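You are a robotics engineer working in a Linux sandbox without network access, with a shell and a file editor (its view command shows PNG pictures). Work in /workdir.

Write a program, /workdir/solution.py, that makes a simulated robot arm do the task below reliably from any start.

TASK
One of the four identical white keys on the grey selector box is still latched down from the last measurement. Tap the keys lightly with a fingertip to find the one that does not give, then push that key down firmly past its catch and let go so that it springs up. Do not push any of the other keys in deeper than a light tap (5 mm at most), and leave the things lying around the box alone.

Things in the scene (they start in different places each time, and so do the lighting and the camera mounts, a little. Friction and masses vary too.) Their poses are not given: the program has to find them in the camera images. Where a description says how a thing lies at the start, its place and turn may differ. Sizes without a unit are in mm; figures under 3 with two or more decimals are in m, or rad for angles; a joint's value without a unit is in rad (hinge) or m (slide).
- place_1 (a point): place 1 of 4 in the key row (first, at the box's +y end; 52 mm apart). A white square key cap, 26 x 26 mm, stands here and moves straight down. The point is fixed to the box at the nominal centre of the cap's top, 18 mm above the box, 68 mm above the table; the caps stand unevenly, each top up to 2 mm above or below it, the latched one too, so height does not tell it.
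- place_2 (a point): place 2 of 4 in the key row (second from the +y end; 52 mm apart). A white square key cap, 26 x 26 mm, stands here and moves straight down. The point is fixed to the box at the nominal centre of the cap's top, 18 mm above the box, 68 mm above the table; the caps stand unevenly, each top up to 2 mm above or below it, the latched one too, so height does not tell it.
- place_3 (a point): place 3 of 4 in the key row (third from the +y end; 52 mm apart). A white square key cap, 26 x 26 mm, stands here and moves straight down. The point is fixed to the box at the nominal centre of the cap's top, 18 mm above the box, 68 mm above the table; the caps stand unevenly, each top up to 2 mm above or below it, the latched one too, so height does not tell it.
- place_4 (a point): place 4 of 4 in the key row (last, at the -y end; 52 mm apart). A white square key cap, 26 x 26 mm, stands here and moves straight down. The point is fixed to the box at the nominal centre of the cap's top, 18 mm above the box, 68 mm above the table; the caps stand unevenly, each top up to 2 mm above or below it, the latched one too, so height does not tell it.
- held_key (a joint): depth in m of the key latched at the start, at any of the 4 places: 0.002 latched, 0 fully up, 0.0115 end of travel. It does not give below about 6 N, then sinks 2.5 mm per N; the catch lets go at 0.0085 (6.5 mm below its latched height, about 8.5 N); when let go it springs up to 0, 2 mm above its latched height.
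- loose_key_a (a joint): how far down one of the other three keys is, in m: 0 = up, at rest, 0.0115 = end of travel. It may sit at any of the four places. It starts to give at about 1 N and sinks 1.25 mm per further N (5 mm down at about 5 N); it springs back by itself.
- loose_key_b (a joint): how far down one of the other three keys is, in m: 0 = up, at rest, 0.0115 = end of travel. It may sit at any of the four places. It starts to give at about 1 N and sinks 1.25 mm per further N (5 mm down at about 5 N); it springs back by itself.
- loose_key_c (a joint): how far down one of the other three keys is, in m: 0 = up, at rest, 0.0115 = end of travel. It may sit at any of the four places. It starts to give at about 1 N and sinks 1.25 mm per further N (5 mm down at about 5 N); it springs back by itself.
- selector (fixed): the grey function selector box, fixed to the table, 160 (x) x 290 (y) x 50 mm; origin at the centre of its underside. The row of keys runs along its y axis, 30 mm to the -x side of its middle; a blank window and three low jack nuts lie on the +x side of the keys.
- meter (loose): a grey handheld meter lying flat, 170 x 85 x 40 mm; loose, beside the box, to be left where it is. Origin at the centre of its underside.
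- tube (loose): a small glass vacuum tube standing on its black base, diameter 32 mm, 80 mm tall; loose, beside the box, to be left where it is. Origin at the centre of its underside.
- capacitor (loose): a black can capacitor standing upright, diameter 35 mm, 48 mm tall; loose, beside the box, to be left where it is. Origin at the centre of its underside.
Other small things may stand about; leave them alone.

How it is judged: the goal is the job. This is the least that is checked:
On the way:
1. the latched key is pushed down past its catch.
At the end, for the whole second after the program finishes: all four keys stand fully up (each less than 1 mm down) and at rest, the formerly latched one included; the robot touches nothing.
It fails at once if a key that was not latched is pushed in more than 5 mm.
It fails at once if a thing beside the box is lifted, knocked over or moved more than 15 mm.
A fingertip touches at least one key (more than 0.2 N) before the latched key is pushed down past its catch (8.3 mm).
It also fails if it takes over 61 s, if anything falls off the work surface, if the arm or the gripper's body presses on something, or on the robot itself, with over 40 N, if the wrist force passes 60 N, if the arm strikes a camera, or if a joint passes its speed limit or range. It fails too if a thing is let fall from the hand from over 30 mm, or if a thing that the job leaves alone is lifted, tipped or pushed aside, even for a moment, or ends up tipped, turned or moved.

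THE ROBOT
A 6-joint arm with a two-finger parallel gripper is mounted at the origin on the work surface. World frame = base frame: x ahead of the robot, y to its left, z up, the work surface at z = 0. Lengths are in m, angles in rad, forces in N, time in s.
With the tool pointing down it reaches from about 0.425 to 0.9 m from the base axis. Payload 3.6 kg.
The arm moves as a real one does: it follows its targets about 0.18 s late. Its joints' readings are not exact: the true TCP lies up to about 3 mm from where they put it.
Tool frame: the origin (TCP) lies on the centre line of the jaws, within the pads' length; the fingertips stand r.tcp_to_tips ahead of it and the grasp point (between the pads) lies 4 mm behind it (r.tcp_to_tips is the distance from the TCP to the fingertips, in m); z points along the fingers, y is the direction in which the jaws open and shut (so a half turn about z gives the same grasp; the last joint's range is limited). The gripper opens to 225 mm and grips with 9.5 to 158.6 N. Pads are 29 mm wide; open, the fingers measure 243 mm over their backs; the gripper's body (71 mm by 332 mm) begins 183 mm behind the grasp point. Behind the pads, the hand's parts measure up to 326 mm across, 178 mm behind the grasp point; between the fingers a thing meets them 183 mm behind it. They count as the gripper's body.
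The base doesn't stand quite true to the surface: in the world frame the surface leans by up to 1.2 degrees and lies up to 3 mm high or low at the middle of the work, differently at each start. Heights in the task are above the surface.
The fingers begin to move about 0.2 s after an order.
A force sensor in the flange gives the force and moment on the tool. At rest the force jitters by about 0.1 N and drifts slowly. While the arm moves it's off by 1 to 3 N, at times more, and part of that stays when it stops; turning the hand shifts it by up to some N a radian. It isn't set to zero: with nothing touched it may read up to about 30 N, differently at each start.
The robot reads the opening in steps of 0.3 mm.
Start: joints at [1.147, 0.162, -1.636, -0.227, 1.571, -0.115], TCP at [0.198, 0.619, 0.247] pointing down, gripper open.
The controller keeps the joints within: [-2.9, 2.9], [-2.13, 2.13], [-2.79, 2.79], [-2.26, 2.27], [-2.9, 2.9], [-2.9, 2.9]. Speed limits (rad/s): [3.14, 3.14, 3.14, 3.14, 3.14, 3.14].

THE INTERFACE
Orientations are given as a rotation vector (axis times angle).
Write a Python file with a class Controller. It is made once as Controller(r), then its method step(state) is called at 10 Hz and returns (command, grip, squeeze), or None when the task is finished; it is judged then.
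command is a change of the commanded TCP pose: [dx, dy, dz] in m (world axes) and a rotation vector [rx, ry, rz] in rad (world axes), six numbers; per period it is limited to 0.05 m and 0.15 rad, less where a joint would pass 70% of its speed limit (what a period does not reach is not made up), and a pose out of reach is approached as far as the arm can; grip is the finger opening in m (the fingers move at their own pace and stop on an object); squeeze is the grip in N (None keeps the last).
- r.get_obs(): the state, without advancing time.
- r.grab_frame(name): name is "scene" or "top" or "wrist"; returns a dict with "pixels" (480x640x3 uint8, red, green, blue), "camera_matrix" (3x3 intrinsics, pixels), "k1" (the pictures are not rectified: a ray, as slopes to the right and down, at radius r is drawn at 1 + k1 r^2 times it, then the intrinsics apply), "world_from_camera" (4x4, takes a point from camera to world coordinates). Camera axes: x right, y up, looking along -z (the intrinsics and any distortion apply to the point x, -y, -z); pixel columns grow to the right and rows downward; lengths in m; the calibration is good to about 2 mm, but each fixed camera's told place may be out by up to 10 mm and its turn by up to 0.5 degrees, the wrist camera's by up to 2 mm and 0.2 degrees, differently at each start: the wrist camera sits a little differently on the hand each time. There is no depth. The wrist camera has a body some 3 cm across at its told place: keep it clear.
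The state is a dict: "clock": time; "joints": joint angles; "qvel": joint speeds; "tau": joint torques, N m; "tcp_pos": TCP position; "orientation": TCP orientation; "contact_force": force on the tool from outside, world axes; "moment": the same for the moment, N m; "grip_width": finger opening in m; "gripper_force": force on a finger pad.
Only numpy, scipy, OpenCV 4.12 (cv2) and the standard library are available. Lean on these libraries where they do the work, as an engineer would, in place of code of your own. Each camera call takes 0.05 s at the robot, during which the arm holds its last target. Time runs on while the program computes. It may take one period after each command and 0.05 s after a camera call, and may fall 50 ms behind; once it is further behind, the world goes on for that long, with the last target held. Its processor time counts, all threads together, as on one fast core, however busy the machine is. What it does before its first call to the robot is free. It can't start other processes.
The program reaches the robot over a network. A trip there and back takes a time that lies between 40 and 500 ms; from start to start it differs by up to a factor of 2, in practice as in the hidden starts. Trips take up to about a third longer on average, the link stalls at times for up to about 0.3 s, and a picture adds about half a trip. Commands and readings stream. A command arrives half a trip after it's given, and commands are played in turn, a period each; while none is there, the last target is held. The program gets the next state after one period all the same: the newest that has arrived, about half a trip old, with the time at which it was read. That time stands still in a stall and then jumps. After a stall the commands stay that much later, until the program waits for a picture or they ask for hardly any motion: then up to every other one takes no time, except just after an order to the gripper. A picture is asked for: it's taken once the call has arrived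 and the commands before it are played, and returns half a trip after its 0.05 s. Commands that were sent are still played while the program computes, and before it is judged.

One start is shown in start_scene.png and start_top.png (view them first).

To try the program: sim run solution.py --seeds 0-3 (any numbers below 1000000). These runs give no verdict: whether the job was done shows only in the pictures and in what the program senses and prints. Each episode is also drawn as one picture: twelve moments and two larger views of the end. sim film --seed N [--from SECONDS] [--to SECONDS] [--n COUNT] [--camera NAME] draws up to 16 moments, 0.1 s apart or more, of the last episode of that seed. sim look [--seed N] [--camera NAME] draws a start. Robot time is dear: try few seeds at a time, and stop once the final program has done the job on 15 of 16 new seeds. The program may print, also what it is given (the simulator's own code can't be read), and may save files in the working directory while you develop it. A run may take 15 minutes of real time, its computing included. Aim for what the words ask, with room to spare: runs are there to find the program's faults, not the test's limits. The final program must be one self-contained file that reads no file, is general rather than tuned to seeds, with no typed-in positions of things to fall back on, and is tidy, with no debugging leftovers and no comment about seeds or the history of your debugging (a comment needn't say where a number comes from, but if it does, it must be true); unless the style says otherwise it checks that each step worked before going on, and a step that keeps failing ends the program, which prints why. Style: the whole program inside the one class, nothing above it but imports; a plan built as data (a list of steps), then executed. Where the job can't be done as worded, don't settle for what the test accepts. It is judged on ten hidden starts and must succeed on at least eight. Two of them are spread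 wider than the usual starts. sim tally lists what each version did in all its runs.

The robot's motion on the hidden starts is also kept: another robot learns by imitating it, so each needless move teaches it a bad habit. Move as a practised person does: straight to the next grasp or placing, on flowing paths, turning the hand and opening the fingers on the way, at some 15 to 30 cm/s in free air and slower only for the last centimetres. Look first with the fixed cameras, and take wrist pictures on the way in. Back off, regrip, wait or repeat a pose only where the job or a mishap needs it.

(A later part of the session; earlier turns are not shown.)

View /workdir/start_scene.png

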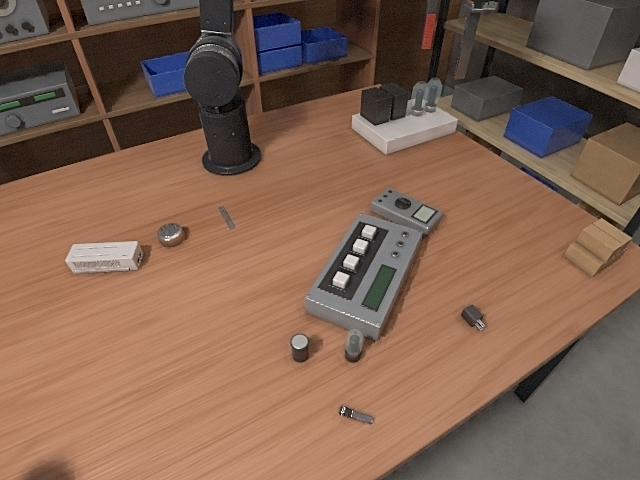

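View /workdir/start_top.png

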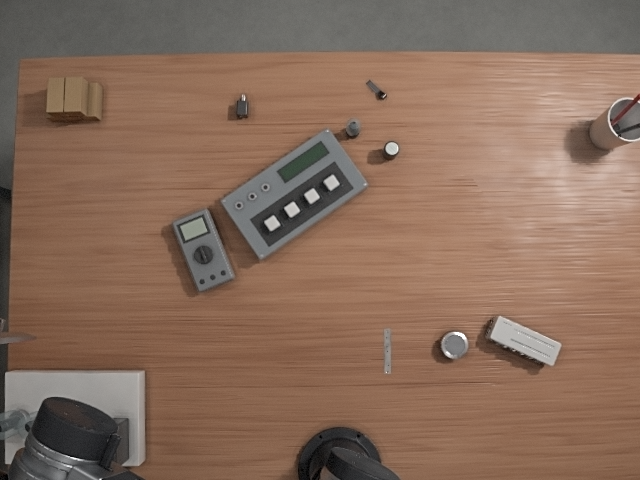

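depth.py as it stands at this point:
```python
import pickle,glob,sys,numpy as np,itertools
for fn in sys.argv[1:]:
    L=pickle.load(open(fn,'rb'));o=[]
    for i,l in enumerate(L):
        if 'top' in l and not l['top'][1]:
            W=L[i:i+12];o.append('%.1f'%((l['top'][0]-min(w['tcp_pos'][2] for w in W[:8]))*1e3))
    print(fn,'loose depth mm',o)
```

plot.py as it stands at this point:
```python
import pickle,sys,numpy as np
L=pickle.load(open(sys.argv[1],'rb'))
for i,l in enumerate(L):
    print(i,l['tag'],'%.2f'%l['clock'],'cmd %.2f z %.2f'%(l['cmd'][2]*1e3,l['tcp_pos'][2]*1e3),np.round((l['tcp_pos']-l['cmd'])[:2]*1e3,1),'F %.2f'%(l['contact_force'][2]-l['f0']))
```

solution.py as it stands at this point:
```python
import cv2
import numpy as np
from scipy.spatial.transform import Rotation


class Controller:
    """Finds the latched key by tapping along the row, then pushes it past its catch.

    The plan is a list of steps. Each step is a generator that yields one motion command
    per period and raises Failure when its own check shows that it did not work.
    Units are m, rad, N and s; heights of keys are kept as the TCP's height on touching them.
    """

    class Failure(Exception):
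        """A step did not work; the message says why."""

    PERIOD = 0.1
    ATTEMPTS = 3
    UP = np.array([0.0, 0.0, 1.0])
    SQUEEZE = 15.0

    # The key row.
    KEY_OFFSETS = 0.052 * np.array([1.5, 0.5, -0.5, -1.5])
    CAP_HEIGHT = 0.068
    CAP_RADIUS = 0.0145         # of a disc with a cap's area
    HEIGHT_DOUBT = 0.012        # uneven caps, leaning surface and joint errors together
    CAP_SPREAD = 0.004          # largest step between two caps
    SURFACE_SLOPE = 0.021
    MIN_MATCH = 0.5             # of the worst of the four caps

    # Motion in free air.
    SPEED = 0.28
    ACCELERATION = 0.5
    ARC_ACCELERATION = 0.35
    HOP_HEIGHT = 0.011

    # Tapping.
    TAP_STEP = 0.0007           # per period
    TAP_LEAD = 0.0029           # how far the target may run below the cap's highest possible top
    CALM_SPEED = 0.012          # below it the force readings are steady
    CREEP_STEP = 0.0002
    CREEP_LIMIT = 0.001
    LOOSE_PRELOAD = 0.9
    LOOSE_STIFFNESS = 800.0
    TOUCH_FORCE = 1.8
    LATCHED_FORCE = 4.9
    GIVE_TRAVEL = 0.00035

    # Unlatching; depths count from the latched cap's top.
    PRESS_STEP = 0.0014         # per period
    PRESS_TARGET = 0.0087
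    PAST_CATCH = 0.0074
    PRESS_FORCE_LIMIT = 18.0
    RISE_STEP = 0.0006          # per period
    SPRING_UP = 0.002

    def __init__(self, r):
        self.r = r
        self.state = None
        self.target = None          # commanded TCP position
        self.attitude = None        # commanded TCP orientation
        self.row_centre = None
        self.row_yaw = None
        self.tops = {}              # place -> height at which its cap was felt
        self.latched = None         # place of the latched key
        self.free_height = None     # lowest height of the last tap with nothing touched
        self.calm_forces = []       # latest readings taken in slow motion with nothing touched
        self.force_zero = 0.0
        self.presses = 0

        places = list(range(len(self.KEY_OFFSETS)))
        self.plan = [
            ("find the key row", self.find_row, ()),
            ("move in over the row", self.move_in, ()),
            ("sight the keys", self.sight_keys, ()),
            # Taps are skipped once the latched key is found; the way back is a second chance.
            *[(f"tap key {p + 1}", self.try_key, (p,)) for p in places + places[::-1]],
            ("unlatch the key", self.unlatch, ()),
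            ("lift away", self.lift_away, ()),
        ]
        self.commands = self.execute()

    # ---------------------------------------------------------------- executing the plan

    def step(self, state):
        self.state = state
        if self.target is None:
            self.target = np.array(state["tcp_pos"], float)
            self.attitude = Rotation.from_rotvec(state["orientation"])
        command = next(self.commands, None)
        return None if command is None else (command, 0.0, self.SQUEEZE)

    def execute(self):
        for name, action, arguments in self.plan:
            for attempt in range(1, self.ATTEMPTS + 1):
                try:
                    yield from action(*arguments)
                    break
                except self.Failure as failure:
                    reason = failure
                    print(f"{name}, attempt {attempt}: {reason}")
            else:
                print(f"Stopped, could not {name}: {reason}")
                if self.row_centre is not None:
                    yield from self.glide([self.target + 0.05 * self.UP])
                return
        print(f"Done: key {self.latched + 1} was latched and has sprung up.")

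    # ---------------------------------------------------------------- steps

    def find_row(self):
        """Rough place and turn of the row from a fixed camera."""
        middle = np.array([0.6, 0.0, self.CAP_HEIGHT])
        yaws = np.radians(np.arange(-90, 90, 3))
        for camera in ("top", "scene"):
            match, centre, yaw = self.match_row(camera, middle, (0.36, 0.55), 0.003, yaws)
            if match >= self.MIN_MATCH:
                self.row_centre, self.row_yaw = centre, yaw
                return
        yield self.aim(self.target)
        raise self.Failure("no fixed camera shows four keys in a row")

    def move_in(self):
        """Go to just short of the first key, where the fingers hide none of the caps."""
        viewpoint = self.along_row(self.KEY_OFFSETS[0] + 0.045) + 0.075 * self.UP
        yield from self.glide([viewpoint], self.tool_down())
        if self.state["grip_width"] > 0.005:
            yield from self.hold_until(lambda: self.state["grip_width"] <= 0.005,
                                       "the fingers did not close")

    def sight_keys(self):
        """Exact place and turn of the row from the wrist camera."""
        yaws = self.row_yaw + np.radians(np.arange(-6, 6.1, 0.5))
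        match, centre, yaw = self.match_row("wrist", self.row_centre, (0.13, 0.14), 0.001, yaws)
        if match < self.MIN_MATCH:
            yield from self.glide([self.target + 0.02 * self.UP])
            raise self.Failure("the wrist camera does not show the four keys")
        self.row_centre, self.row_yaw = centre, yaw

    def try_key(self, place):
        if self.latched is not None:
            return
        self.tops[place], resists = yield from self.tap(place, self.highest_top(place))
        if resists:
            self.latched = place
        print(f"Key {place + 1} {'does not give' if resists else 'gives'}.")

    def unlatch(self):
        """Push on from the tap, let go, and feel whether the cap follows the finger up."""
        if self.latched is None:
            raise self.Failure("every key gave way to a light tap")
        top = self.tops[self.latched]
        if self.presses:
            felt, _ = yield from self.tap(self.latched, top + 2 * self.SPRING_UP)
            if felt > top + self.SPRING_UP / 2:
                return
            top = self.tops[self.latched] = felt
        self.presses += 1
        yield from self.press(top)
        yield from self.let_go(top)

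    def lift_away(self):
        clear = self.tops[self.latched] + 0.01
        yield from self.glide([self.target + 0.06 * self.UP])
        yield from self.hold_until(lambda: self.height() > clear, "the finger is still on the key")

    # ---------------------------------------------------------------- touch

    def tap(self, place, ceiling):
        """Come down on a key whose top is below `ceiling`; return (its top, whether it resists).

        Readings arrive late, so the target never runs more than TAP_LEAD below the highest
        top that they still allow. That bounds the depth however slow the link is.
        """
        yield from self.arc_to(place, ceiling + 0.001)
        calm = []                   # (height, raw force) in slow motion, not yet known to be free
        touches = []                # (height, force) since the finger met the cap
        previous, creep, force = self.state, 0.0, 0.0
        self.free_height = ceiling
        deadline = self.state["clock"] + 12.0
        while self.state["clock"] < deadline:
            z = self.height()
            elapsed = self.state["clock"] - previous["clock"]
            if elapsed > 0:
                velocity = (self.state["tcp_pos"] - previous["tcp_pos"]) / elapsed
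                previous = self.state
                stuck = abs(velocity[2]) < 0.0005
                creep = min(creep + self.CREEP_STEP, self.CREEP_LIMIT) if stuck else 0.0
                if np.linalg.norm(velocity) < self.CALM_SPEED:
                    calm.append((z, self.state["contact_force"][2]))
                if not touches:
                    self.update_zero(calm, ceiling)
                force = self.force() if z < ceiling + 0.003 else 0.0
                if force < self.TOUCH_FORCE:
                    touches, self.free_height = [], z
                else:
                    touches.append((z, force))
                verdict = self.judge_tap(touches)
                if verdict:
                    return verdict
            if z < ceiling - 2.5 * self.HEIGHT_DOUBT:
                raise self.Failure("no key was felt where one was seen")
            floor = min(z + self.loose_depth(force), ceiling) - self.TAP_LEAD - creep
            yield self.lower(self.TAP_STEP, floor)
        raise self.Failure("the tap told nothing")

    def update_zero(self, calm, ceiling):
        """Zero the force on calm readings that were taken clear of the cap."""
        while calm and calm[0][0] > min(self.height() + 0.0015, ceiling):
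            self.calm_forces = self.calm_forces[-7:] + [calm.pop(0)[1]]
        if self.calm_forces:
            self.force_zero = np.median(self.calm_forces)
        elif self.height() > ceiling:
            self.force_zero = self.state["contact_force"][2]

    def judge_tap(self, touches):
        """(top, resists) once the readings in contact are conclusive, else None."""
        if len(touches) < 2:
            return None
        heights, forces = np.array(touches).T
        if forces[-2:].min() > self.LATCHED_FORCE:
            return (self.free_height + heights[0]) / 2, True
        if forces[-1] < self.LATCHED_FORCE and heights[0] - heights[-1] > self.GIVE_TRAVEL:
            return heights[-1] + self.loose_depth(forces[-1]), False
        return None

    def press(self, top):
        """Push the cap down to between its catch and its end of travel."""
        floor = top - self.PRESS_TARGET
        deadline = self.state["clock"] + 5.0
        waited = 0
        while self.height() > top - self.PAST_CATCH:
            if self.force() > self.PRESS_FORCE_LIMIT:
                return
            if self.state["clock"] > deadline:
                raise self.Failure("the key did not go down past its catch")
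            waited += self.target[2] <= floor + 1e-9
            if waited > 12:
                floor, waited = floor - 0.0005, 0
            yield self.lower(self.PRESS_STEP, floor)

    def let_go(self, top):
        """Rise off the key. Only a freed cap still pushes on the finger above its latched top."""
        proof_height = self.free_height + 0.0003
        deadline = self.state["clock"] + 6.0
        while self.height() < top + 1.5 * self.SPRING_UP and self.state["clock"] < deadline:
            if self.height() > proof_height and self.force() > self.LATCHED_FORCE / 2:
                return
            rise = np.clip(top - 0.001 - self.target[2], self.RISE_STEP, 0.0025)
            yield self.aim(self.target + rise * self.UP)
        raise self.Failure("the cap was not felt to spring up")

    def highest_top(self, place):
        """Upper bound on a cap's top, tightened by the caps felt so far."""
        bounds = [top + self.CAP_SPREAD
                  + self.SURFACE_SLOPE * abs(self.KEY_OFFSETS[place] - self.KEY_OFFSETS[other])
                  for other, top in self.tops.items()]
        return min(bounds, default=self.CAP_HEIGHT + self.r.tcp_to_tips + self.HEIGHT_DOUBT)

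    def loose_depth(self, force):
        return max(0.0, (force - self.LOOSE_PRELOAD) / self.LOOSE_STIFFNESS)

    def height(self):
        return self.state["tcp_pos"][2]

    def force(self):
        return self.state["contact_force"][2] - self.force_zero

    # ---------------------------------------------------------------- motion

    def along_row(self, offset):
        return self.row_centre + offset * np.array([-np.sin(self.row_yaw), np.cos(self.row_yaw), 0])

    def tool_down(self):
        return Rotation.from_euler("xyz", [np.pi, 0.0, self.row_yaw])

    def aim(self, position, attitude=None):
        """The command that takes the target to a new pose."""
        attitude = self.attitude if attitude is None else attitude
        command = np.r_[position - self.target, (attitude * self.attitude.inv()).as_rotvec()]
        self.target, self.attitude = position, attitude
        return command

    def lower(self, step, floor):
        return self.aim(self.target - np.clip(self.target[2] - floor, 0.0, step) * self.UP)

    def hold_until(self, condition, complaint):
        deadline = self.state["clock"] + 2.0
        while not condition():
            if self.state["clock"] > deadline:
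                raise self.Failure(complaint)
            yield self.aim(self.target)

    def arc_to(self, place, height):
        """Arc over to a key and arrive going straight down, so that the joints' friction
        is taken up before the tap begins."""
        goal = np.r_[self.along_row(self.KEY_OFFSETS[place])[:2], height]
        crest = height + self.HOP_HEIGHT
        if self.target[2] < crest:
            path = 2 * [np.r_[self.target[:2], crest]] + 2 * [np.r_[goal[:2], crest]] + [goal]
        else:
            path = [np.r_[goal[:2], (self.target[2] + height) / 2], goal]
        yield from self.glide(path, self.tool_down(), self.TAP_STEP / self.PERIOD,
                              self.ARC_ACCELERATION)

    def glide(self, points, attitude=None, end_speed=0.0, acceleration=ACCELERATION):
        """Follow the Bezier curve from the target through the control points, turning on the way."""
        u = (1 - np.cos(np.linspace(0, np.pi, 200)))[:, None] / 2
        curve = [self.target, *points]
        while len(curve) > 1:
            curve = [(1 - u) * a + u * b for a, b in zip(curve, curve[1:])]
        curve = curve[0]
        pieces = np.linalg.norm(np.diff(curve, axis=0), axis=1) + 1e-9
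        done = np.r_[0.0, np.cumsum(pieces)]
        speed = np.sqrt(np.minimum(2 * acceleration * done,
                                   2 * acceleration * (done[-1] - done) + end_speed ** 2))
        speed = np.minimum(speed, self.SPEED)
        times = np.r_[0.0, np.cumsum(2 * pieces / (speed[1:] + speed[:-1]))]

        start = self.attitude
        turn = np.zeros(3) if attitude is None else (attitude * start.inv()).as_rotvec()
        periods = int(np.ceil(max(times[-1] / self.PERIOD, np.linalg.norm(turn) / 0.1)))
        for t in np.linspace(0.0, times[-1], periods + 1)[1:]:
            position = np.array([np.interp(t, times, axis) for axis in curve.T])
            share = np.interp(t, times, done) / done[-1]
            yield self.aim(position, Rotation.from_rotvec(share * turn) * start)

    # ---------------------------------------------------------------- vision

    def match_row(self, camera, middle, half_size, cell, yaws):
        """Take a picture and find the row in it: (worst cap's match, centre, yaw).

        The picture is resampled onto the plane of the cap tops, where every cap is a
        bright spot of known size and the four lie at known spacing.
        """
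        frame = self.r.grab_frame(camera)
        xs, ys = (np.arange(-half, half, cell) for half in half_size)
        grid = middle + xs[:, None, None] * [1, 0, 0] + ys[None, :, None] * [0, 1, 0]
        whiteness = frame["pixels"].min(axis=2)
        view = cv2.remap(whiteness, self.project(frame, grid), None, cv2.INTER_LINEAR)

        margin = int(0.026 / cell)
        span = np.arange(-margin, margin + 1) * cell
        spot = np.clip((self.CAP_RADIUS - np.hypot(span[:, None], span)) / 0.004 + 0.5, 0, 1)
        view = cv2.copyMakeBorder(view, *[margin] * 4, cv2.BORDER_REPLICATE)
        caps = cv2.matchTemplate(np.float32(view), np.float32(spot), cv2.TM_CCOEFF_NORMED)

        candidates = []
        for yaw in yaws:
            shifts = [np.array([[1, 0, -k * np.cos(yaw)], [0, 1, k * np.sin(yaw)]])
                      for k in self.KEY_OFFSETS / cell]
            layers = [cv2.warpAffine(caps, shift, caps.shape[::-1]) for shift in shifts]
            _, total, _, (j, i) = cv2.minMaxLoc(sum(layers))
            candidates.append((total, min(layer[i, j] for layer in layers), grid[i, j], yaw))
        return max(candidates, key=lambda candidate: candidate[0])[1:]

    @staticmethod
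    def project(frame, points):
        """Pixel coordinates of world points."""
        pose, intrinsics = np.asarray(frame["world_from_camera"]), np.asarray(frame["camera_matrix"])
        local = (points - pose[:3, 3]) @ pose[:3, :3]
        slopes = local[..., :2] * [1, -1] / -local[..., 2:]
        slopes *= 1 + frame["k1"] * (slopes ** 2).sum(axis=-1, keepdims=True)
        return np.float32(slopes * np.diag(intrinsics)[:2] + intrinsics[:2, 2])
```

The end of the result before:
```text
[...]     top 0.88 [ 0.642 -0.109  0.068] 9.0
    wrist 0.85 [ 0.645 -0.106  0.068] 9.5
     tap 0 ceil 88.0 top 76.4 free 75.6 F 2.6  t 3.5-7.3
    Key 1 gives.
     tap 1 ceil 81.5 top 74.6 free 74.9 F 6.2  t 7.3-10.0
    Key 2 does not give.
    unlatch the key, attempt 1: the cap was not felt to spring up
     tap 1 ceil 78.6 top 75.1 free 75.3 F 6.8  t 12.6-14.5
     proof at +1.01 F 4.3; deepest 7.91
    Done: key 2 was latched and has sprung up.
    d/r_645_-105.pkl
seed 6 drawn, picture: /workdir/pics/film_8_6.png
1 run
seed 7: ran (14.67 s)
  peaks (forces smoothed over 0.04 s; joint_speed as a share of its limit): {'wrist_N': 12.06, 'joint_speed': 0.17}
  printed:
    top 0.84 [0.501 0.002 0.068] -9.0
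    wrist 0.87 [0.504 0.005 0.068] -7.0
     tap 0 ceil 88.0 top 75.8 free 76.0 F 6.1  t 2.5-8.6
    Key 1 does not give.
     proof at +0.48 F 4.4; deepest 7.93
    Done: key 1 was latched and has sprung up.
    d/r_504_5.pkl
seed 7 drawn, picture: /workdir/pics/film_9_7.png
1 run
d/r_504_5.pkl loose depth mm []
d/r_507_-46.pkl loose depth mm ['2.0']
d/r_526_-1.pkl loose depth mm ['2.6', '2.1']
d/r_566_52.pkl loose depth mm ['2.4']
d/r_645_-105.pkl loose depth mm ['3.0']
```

```bash
cd /workdir; python3 - <<'E'
s=open('solution.py').read()
s=s.replace("LATCHED_FORCE = 4.9","LATCHED_FORCE = 4.8")
s=s.replace("if z < ceiling - 2.5 * self.HEIGHT_DOUBT:","if z - self.r.tcp_to_tips < self.CAP_HEIGHT - self.HEIGHT_DOUBT - self.TAP_LEAD:")
open('solution.py','w').write(s)
E
cat solution.py wrap.txt > devB.py; cat >> devB.py <<'E'
_B2=Controller
class Controller(_B2):
    q=()
    def step(s,st):
        s.q=(s.q+(st,))[-5:]
        return super().step(s.q[0])
    def let_go(s,top):
        yield from super().let_go(top)
        raise s.Failure('forced')
E
rm d/r_*; sim run devB.py --seeds 3; python3 depth.py d/r_*; python3 plot.py d/r_* | awk 'NR>92 && NR<150'
for s in $(seq 500 535); do sim look --seed $s --camera top; done | awk '{print $2}' > looks.txt
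python3 - <<'E'
import pickle,numpy as np,cv2
from solution import Controller
F,_=pickle.load(open('d/q1.pkl','rb'))
class R:
    def grab_frame(s,n): return dict(F['top'],pixels=cv2.imread(n))
c=Controller(R());T=[]
for n in open('looks.txt').read().split():
    m,p,y=c.match_row(n,np.array([.6,0,.068]),(.36,.55),.003,np.radians(np.arange(-90,90,3)));print('%.2f'%m,p[:2].round(2),round(np.degrees(y)),end=' | ')
    im=cv2.imread(n);c.row_centre,c.row_yaw=p,y
    for k in c.KEY_OFFSETS: cv2.circle(im,tuple(int(v) for v in c.project(F['top'],c.along_row(k))),4,(0,0,255),-1)
    T.append(cv2.resize(im,(320,240),interpolation=cv2.INTER_AREA))
cv2.imwrite('m.png',np.vstack([np.hstack(T[i:i+6]) for i in range(0,36,6)]))
E
```

View /workdir/m.png

```text
seed 3: ran (25.99 s, 0.06 s of it while the program computed)
  peaks (forces smoothed over 0.04 s; joint_speed as a share of its limit): {'wrist_N': 12.19, 'joint_speed': 0.17}
  printed:
    top 0.90 [ 0.525 -0.013  0.068] 9.0
    wrist 0.87 [ 0.526 -0.002  0.068] 9.0
     tap 0 ceil 88.0 top 71.6 free 71.0 F 2.0  t 2.6-10.0
    Key 1 gives.
     tap 1 ceil 76.7 top 72.3 free 71.1 F 2.5  t 10.0-13.8
    Key 2 gives.
     tap 2 ceil 77.4 top 71.7 free 71.9 F 6.2  t 13.8-17.7
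    Key 3 does not give.
     proof at +0.76 F 4.6; deepest 7.97
    unlatch the key, attempt 1: forced
     tap 2 ceil 75.7 top 73.7 free 73.7 F 5.1  t 21.0-23.1
    Done: key 3 was latched and has sprung up.
    d/r_526_-1.pkl
seed 3 drawn, picture: /workdir/pics/film_10_3.png
1 run
d/r_526_-1.pkl loose depth mm ['2.2', '2.6']
92 tap 9.14 cmd 70.14 z 73.04 [0.1 0.3] F -0.23
93 tap 9.24 cmd 69.77 z 72.67 [0.1 0.3] F 0.02
94 tap 9.33 cmd 69.43 z 72.33 [0.1 0.3] F 0.14
95 tap 9.45 cmd 69.05 z 71.95 [0.1 0.2] F 0.28
96 tap 9.54 cmd 68.82 z 71.72 [0.1 0.3] F 0.03
97 tap 9.63 cmd 68.82 z 71.52 [0.2 0.3] F 1.16
98 tap 9.73 cmd 68.82 z 71.29 [0.2 0.3] F 1.36
99 tap 9.84 cmd 68.82 z 70.96 [0.2 0.3] F 1.54
100 tap 9.94 cmd 68.82 z 70.60 [0.2 0.3] F 2.05
101 glide 10.04 cmd 70.47 z 70.24 [0.2 0.3] F 2.02
102 glide 10.12 cmd 75.43 z 69.94 [0.2 0.5] F 2.22
103 glide 10.24 cmd 82.74 z 69.60 [-0.4  3.8] F 2.50
104 glide 10.34 cmd 86.75 z 69.49 [-2.  14.4] F 2.41
105 glide 10.44 cmd 87.81 z 69.43 [-4.3 28.6] F 2.42
106 glide 10.54 cmd 87.22 z 69.40 [-6.2 40.7] F 2.93
107 glide 10.64 cmd 84.85 z 69.41 [-7.5 49.1] F 2.60
108 glide 10.74 cmd 80.06 z 69.40 [-7.9 51.6] F 2.65
109 glide 10.84 cmd 77.73 z 69.30 [-10.8  51.3] F -0.45
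110 tap 10.94 cmd 77.03 z 74.04 [-11.5  49. ] F -1.22
111 tap 11.04 cmd 76.33 z 80.63 [-8.9 42.2] F 0.74
112 tap 11.08 cmd 75.63 z 82.80 [-7.5 38. ] F -0.70
113 tap 11.23 cmd 74.93 z 86.46 [-3.6 20.4] F 0.75
114 tap 11.34 cmd 74.23 z 86.97 [-2.1  9.7] F 0.71
115 tap 11.44 cmd 73.83 z 86.10 [0.4 3.7] F -0.26
116 tap 11.54 cmd 73.83 z 84.99 [3.7 1. ] F 1.18
117 tap 11.65 cmd 73.83 z 81.68 [2.9 0.3] F -0.51
118 tap 11.74 cmd 73.83 z 79.39 [1.8 0.2] F -0.68
119 tap 11.83 cmd 73.83 z 77.82 [1.1 0.2] F -0.47
120 tap 11.94 cmd 73.57 z 76.47 [0.6 0.2] F -0.08
121 tap 12.05 cmd 72.87 z 75.44 [0.4 0.2] F -0.25
122 tap 12.14 cmd 72.17 z 74.89 [0.3 0.2] F -0.00
123 tap 12.24 cmd 71.65 z 74.55 [0.2 0.2] F 0.11
124 tap 12.33 cmd 71.53 z 74.43 [0.2 0.2] F -0.04
125 tap 12.44 cmd 71.30 z 74.40 [0.2 0.2] F 0.06
126 tap 12.53 cmd 71.11 z 74.41 [0.2 0.2] F 0.05
127 tap 12.63 cmd 71.11 z 74.21 [0.2 0.2] F 0.12
128 tap 12.74 cmd 70.87 z 73.77 [0.2 0.2] F 0.06
129 tap 12.84 cmd 70.23 z 73.13 [0.1 0.2] F 0.15
130 tap 12.93 cmd 69.71 z 72.61 [0.1 0.2] F 0.58
131 tap 13.04 cmd 69.65 z 72.26 [0.1 0.2] F 1.14
132 tap 13.13 cmd 69.65 z 72.02 [0.1 0.2] F 1.39
133 tap 13.25 cmd 69.54 z 71.83 [0.2 0.2] F 1.39
134 tap 13.34 cmd 69.54 z 71.71 [0.2 0.2] F 1.68
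135 tap 13.44 cmd 69.53 z 71.52 [0.2 0.2] F 1.63
136 tap 13.54 cmd 69.04 z 71.11 [0.2 0.2] F 1.56
137 tap 13.64 cmd 69.04 z 70.65 [0.2 0.2] F 2.30
138 tap 13.74 cmd 69.04 z 70.41 [0.2 0.2] F 2.52
139 glide 13.84 cmd 70.70 z 70.26 [0.2 0.2] F 2.53
140 glide 13.93 cmd 75.68 z 70.19 [0.1 0.4] F 2.68
141 glide 14.04 cmd 83.13 z 70.14 [-0.4  3.6] F 2.73
142 glide 14.13 cmd 87.34 z 70.12 [-2.  14.2] F 2.83
143 glide 14.24 cmd 88.46 z 69.86 [-4.2 28.4] F 2.70
144 glide 14.34 cmd 87.90 z 69.73 [-6.2 40.5] F 2.96
145 glide 14.43 cmd 85.53 z 69.67 [-7.5 49.1] F 3.12
146 glide 14.54 cmd 80.74 z 69.67 [-7.9 51.6] F 3.03
147 glide 14.64 cmd 78.39 z 69.66 [-10.6  51.6] F 0.36
148 tap 14.74 cmd 77.69 z 74.31 [-11.5  49.4] F -0.91
0.88 [0.44 0.07] 15 | 0.90 [0.5  0.07] 18 | 0.79 [0.56 0.02] -24 | 0.86 [ 0.61 -0.01] 3 | 0.89 [ 0.42 -0.25] -3 | 0.91 [0.55 0.03] 33 | 0.88 [0.54 0.01] 12 | 0.84 [ 0.52 -0.14] -9 | 0.89 [ 0.45 -0.14] -3 | 0.86 [0.44 0.12] 6 | 0.87 [ 0.5 -0. ] 18 | 0.86 [0.49 0.04] 3 | 0.86 [0.57 0.19] -18 | 0.88 [ 0.5  -0.01] 3 | 0.90 [0.6  0.04] 9 | 0.90 [ 0.56 -0.07] 3 | 0.81 [0.43 0.04] -12 | 0.84 [ 0.52 -0.08] -42 | 0.83 [ 0.59 -0.01] 9 | 0.79 [ 0.56 -0.2 ] 6 | 0.83 [ 0.49 -0.09] -9 | 0.85 [ 0.46 -0.13] -30 | 0.88 [ 0.48 -0.02] -3 | 0.87 [0.53 0.16] -15 | 0.89 [ 0.53 -0.1 ] -18 | 0.84 [ 0.62 -0.23] -21 | 0.88 [ 0.51 -0.11] 30 | 0.88 [0.54 0.1 ] 3 | 0.86 [ 0.51 -0.03] -18 | 0.84 [ 0.59 -0.15] -15 | 0.82 [ 0.45 -0.19] -15 | 0.85 [0.51 0.04] 0 | 0.85 [ 0.48 -0.23] 9 | 0.88 [0.65 0.06] 6 | 0.89 [0.44 0.11] 21 | 0.84 [ 0.59 -0.05] 33 |
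```

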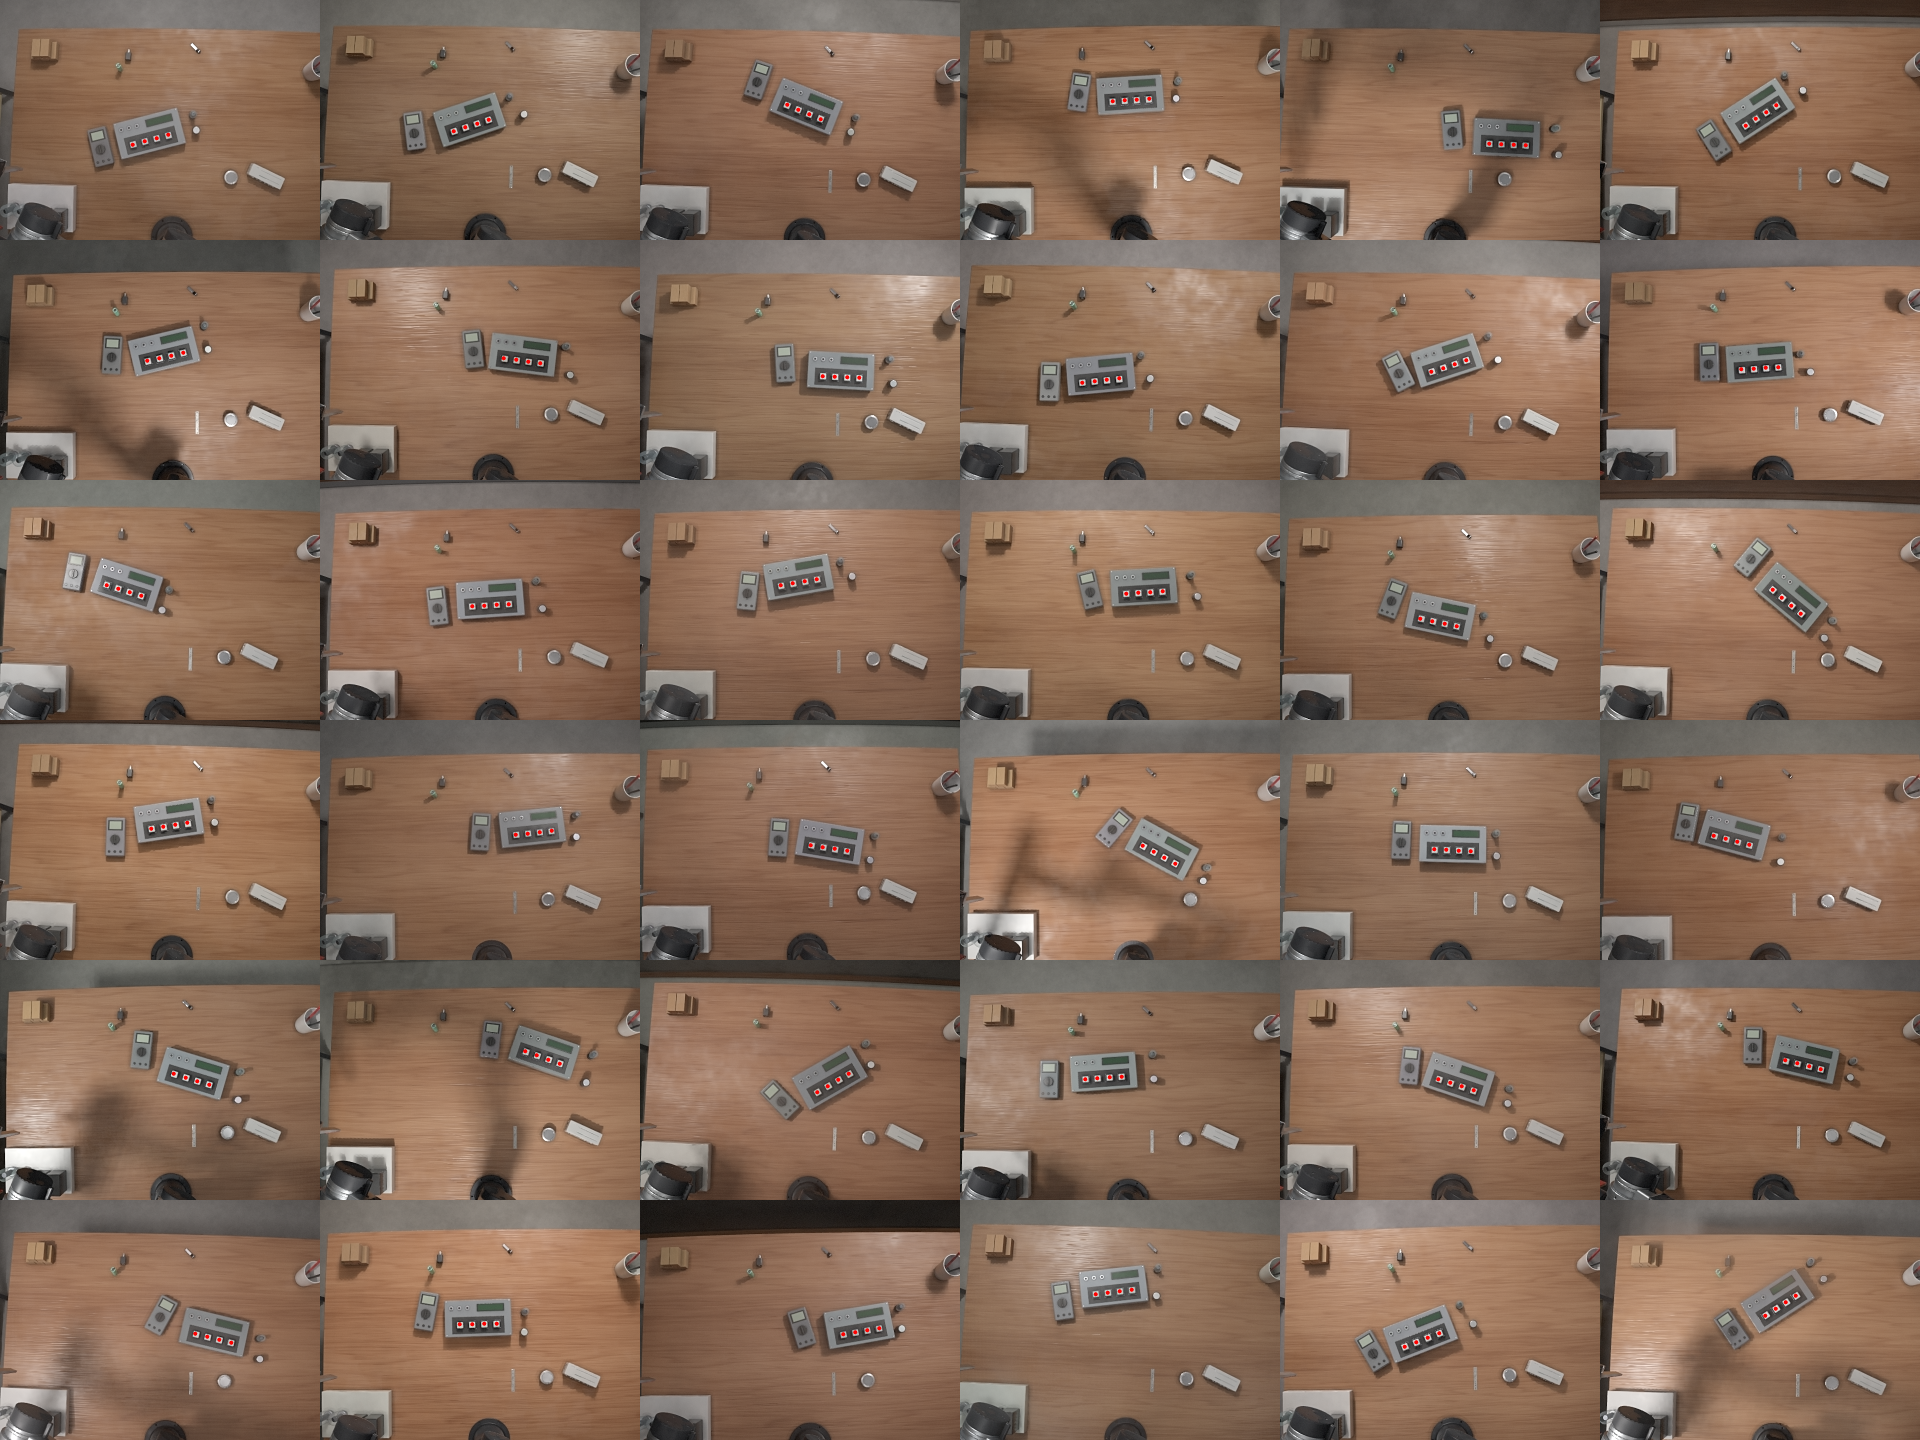

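```bash
cd /workdir; python3 - <<'E'
s=open('solution.py').read()
def rep(a,b):
    global s
    assert s.count(a)==1,a
    s=s.replace(a,b)
rep('''        yield from self.arc_to(place, ceiling + 0.001)
''','''        yield from self.arc_to(place, ceiling + 0.001)
        yield from self.await_arrival(ceiling - self.TAP_LEAD)
''')
rep('''    def update_zero(''','''    def await_arrival(self, floor):
        """Keep sinking towards a safe floor while the readings still tell of the last key."""
        deadline = self.state["clock"] + 3.0
        while (np.linalg.norm((self.state["tcp_pos"] - self.target)[:2]) > 0.008
               or self.height() < floor - 0.001):
            if self.state["clock"] > deadline:
                raise self.Failure("the finger did not arrive over the key")
            yield self.lower(self.TAP_STEP, floor)

    def update_zero(''')
rep("""could not {name}: {reason}")""","""could not {name}: {reason}")""")
open('solution.py','w').write(s)
E
rm d/r_*; cat solution.py wrap.txt > dev.py; sim run dev.py --seeds 1000-1007 | grep -v -e drawn -e 'Key '; python3 depth.py d/r_*
```

```text
seed 1000: ran (16.71 s, 0.06 s of it while the program computed)
  peaks (forces smoothed over 0.04 s; joint_speed as a share of its limit): {'wrist_N': 11.96, 'joint_speed': 0.16}
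  printed:
    top 0.91 [0.504 0.128 0.068] -27.0
    wrist 0.88 [0.503 0.123 0.068] -26.5
     tap 0 ceil 88.0 top 69.8 free 69.5 F 2.2  t 2.7-7.1
     tap 1 ceil 74.9 top 70.1 free 69.9 F 2.1  t 7.1-9.5
     tap 2 ceil 75.2 top 70.3 free 70.6 F 6.4  t 9.5-12.1
     proof at +1.00 F 5.0; deepest 7.88
    Done: key 3 was latched and has sprung up.
    d/r_503_123.pkl
seed 1001: ran (12.24 s, 0.06 s of it while the program computed)
  peaks (forces smoothed over 0.04 s; joint_speed as a share of its limit): {'wrist_N': 11.58, 'joint_speed': 0.23}
  printed:
    top 0.85 [ 0.426 -0.214  0.068] 0.0
    wrist 0.63 [ 0.427 -0.209  0.068] 1.0
     tap 0 ceil 88.0 top 73.1 free 73.4 F 6.4  t 3.5-7.8
     proof at +0.97 F 4.3; deepest 8.05
    Done: key 1 was latched and has sprung up.
    d/r_427_-208.pkl
seed 1002: ran (15.74 s, 0.05 s of it while the program computed)
  peaks (forces smoothed over 0.04 s; joint_speed as a share of its limit): {'wrist_N': 11.34, 'joint_speed': 0.18}
  printed:
    top 0.89 [0.468 0.008 0.068] 0.0
    wrist 0.89 [0.463 0.018 0.068] -1.5
     tap 0 ceil 88.0 top 73.3 free 72.8 F 2.6  t 2.8-7.2
     tap 1 ceil 78.4 top 76.7 free 75.8 F 2.6  t 7.2-9.2
     tap 2 ceil 79.5 top 75.1 free 75.4 F 6.7  t 9.2-11.4
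     proof at +0.82 F 4.3; deepest 7.95
    Done: key 3 was latched and has sprung up.
    d/r_463_18.pkl
seed 1003: ran (11.56 s, 0.06 s of it while the program computed)
  peaks (forces smoothed over 0.04 s; joint_speed as a share of its limit): {'wrist_N': 11.8, 'joint_speed': 0.2}
  printed:
    top 0.86 [ 0.519 -0.148  0.068] 9.0
    wrist 0.86 [ 0.513 -0.149  0.068] 9.0
     tap 0 ceil 88.0 top 73.6 free 73.9 F 6.3  t 3.4-7.1
     proof at +1.14 F 4.6; deepest 7.97
    Done: key 1 was latched and has sprung up.
    d/r_513_-148.pkl
seed 1004: ran (19.17 s, 0.06 s of it while the program computed)
  peaks (forces smoothed over 0.04 s; joint_speed as a share of its limit): {'wrist_N': 11.83, 'joint_speed': 0.2}
  printed:
    top 0.89 [ 0.471 -0.1    0.068] -3.0
    wrist 0.58 [ 0.476 -0.087  0.068] -2.5
     tap 0 ceil 88.0 top 71.8 free 70.9 F 2.4  t 3.2-7.3
     tap 1 ceil 76.9 top 74.0 free 73.4 F 2.4  t 7.3-9.5
     tap 2 ceil 78.0 top 71.5 free 71.1 F 2.2  t 9.5-12.2
     tap 3 ceil 76.6 top 70.0 free 70.3 F 6.3  t 12.2-14.8
     proof at +0.65 F 4.4; deepest 7.86
    Done: key 4 was latched and has sprung up.
    d/r_476_-86.pkl
seed 1005: ran (11.47 s, 0.05 s of it while the program computed)
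  peaks (forces smoothed over 0.04 s; joint_speed as a share of its limit): {'wrist_N': 11.82, 'joint_speed': 0.16}
  printed:
    top 0.88 [0.537 0.047 0.068] -24.0
    wrist 0.86 [0.552 0.056 0.068] -22.5
     tap 0 ceil 88.0 top 72.8 free 73.1 F 6.4  t 3.0-6.9
     proof at +1.04 F 5.0; deepest 7.76
    Done: key 1 was latched and has sprung up.
    d/r_552_56.pkl
seed 1006: ran (10.97 s, 0.06 s of it while the program computed)
  peaks (forces smoothed over 0.04 s; joint_speed as a share of its limit): {'wrist_N': 12.29, 'joint_speed': 0.18}
  printed:
    top 0.89 [ 0.45  -0.01   0.068] -30.0
    wrist 0.85 [ 0.457 -0.007  0.068] -29.5
     tap 0 ceil 88.0 top 74.9 free 75.2 F 6.4  t 3.0-6.6
     proof at +0.90 F 4.9; deepest 7.84
    Done: key 1 was latched and has sprung up.
    d/r_457_-6.pkl
seed 1007: ran (10.97 s, 0.06 s of it while the program computed)
  peaks (forces smoothed over 0.04 s; joint_speed as a share of its limit): {'wrist_N': 12.8, 'joint_speed': 0.15}
  printed:
    top 0.89 [0.507 0.188 0.068] 9.0
    wrist 0.84 [0.517 0.197 0.068] 9.0
     tap 0 ceil 88.0 top 70.6 free 70.9 F 6.8  t 2.4-6.5
     proof at +0.68 F 4.6; deepest 7.76
    Done: key 1 was latched and has sprung up.
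    d/r_517_197.pkl
8 run
d/r_427_-208.pkl loose depth mm []
d/r_457_-6.pkl loose depth mm []
d/r_463_18.pkl loose depth mm ['2.3', '2.5']
d/r_476_-86.pkl loose depth mm ['2.4', '2.2', '2.0']
d/r_503_123.pkl loose depth mm ['2.3', '2.3']
d/r_513_-148.pkl loose depth mm []
d/r_517_197.pkl loose depth mm []
d/r_552_56.pkl loose depth mm []
```

```bash
cd /workdir; sim film --seed 1004 --from 3.2 --to 3.7 --n 4 --camera wrist; sim film --seed 1001 --from 3.5 --to 4.0 --n 4 --camera wrist; python3 plot.py d/r_476_-86.pkl | sed -n 26,40p
```

```text
picture: /workdir/pics/part_0_1004.png
picture: /workdir/pics/part_1_1001.png
25 glide 2.66 cmd 148.94 z 165.92 [-31.9  73. ] F 13.44
26 glide 2.75 cmd 146.34 z 162.30 [-28.9  66.6] F 13.91
27 glide 2.86 cmd 144.49 z 157.47 [-23.4  53.1] F 13.29
28 glide 2.96 cmd 143.37 z 152.24 [-19.3  39.9] F 13.78
29 glide 3.06 cmd 143.00 z 147.25 [-15.4  26.2] F 12.31
30 glide 3.16 cmd 142.01 z 145.07 [-9.6 15.5] F 12.84
31 glide 3.39 cmd 138.97 z 143.58 [-1.9  6.5] F 13.12
32 glide 3.48 cmd 133.67 z 143.24 [-1.4 10.8] F 13.83
33 glide 3.59 cmd 125.69 z 142.97 [-0.1 15.9] F 13.33
34 glide 3.68 cmd 114.75 z 142.94 [ 2.6 20. ] F 16.19
35 glide 3.77 cmd 104.42 z 138.65 [ 2.9 20.1] F 15.51
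36 glide 3.88 cmd 96.39 z 129.08 [ 1.8 15.4] F 14.63
37 glide 3.98 cmd 91.18 z 119.22 [1.8 9.5] F 13.94
38 glide 4.08 cmd 89.00 z 109.57 [2.  4.6] F 14.17
39 tap 4.19 cmd 88.30 z 100.81 [2.  1.6] F 13.27
```

View /workdir/pics/part_0_1004.png

View /workdir/pics/part_1_1001.png

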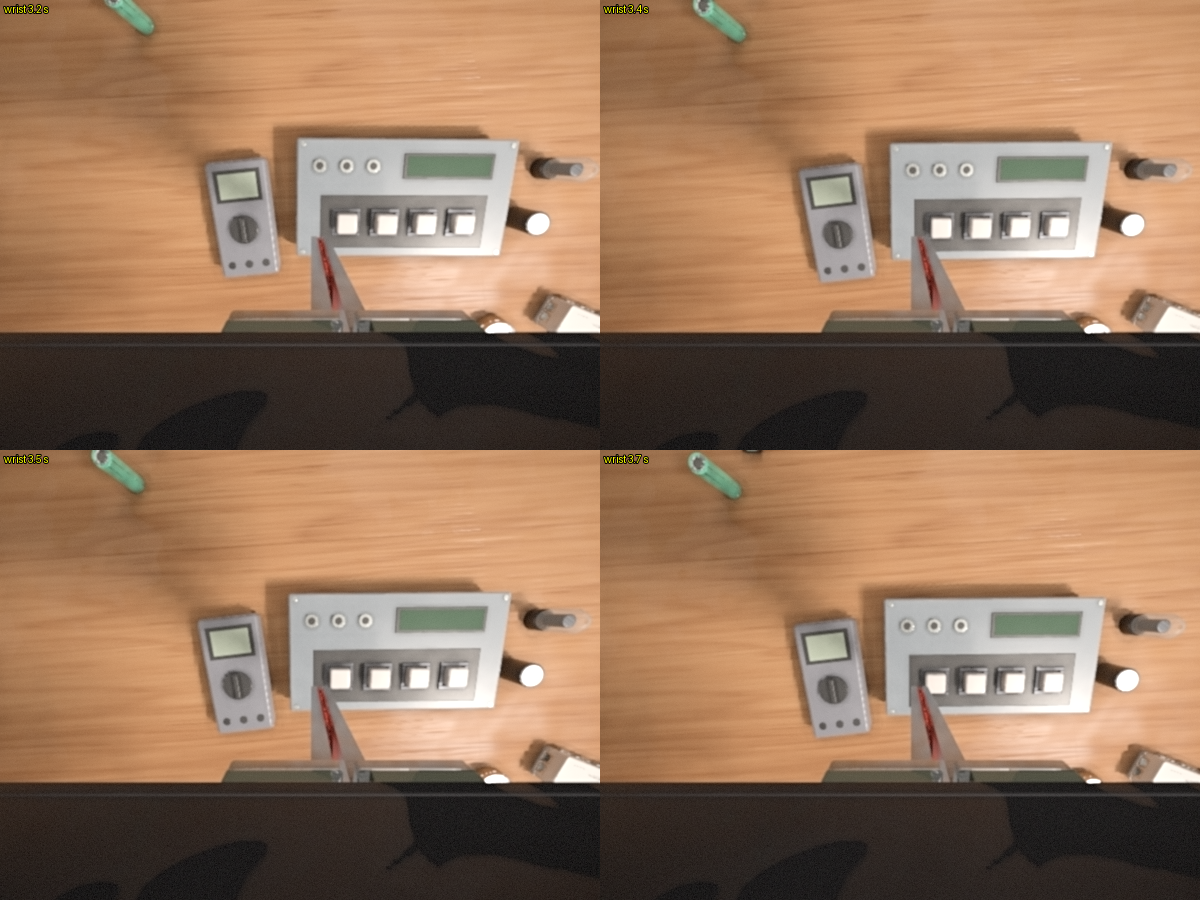

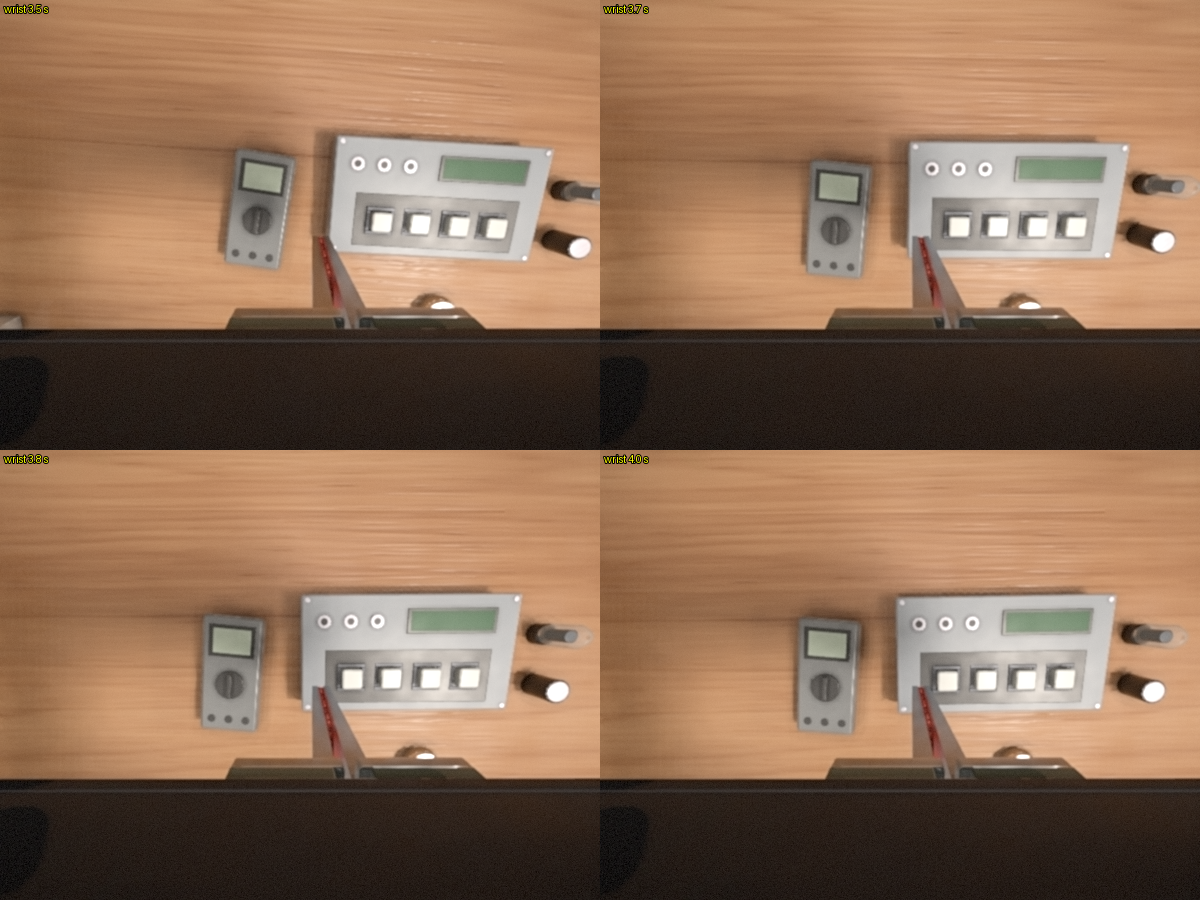

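```bash
cd /workdir; cat > tune.py <<'E'
import pickle,numpy as np,cv2
src=open('solution.py').read()
F,_=pickle.load(open('d/q1.pkl','rb'))
W=[]
for n in('part_0_1004','part_1_1001'):
    im=cv2.imread(f'pics/{n}.png')
    for r,c in((0,0),(0,1),(1,0)): W.append(dict(F['w1'],pixels=cv2.resize(im[r*450:r*450+450,c*600:c*600+600],(640,480))))
W.append(F['w0'])
T=[dict(F['top'],pixels=cv2.imread(n)) for n in open('looks.txt').read().split()]
class R:
    def grab_frame(s,n): return n
for pw in(1,2,3):
  for m in('0.026','0.021'):
    g={};exec(src.replace('int(0.026','int('+m).replace('frame["pixels"].min(axis=2)','np.float32(frame["pixels"].min(axis=2)/255)**%d'%pw),g);c=g['Controller'](R())
    o=[c.match_row(f,np.array([.55,0,.068]),(.13,.14),.001,np.radians(np.arange(3,16,.5))) for f in W]
    t=[c.match_row(f,np.array([.6,0,.068]),(.36,.55),.003,np.radians(np.arange(-90,90,3))) for f in T]
    P=np.array([x[1] for x in t]);P0=P if (pw,m)==(1,'0.026') else P0
    print(pw,m,np.round([x[0] for x in o],2),o[0][1],o[-1][1],'top min %.2f'%min(x[0] for x in t),abs(P-P0).max().round(3),'scene %.2f'%c.match_row(F['scene'],np.array([.6,0,.068]),(.36,.55),.003,np.radians(np.arange(-90,90,3)))[0])
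E
python3 tune.py
```

```text
1 0.026 [0.06 0.22 0.2  0.23 0.26 0.25 0.88] [0.551 0.009 0.068] [0.54  0.015 0.068] top min 0.79 0.0 scene 0.83
1 0.021 [0.04 0.22 0.19 0.13 0.25 0.21 0.88] [0.55  0.009 0.068] [0.54  0.015 0.068] top min 0.79 0.003 scene 0.84
2 0.026 [0.06 0.25 0.23 0.15 0.23 0.22 0.91] [0.551 0.009 0.068] [0.54  0.015 0.068] top min 0.80 0.0 scene 0.87
2 0.021 [0.06 0.22 0.22 0.12 0.21 0.22 0.9 ] [0.55  0.01  0.068] [0.54  0.015 0.068] top min 0.81 0.003 scene 0.87
3 0.026 [0.09 0.27 0.22 0.17 0.24 0.23 0.9 ] [0.551 0.01  0.068] [0.54  0.015 0.068] top min 0.82 0.003 scene 0.88
3 0.021 [0.06 0.22 0.23 0.09 0.2  0.17 0.89] [0.55  0.01  0.068] [0.54  0.015 0.068] top min 0.81 0.003 scene 0.87
```

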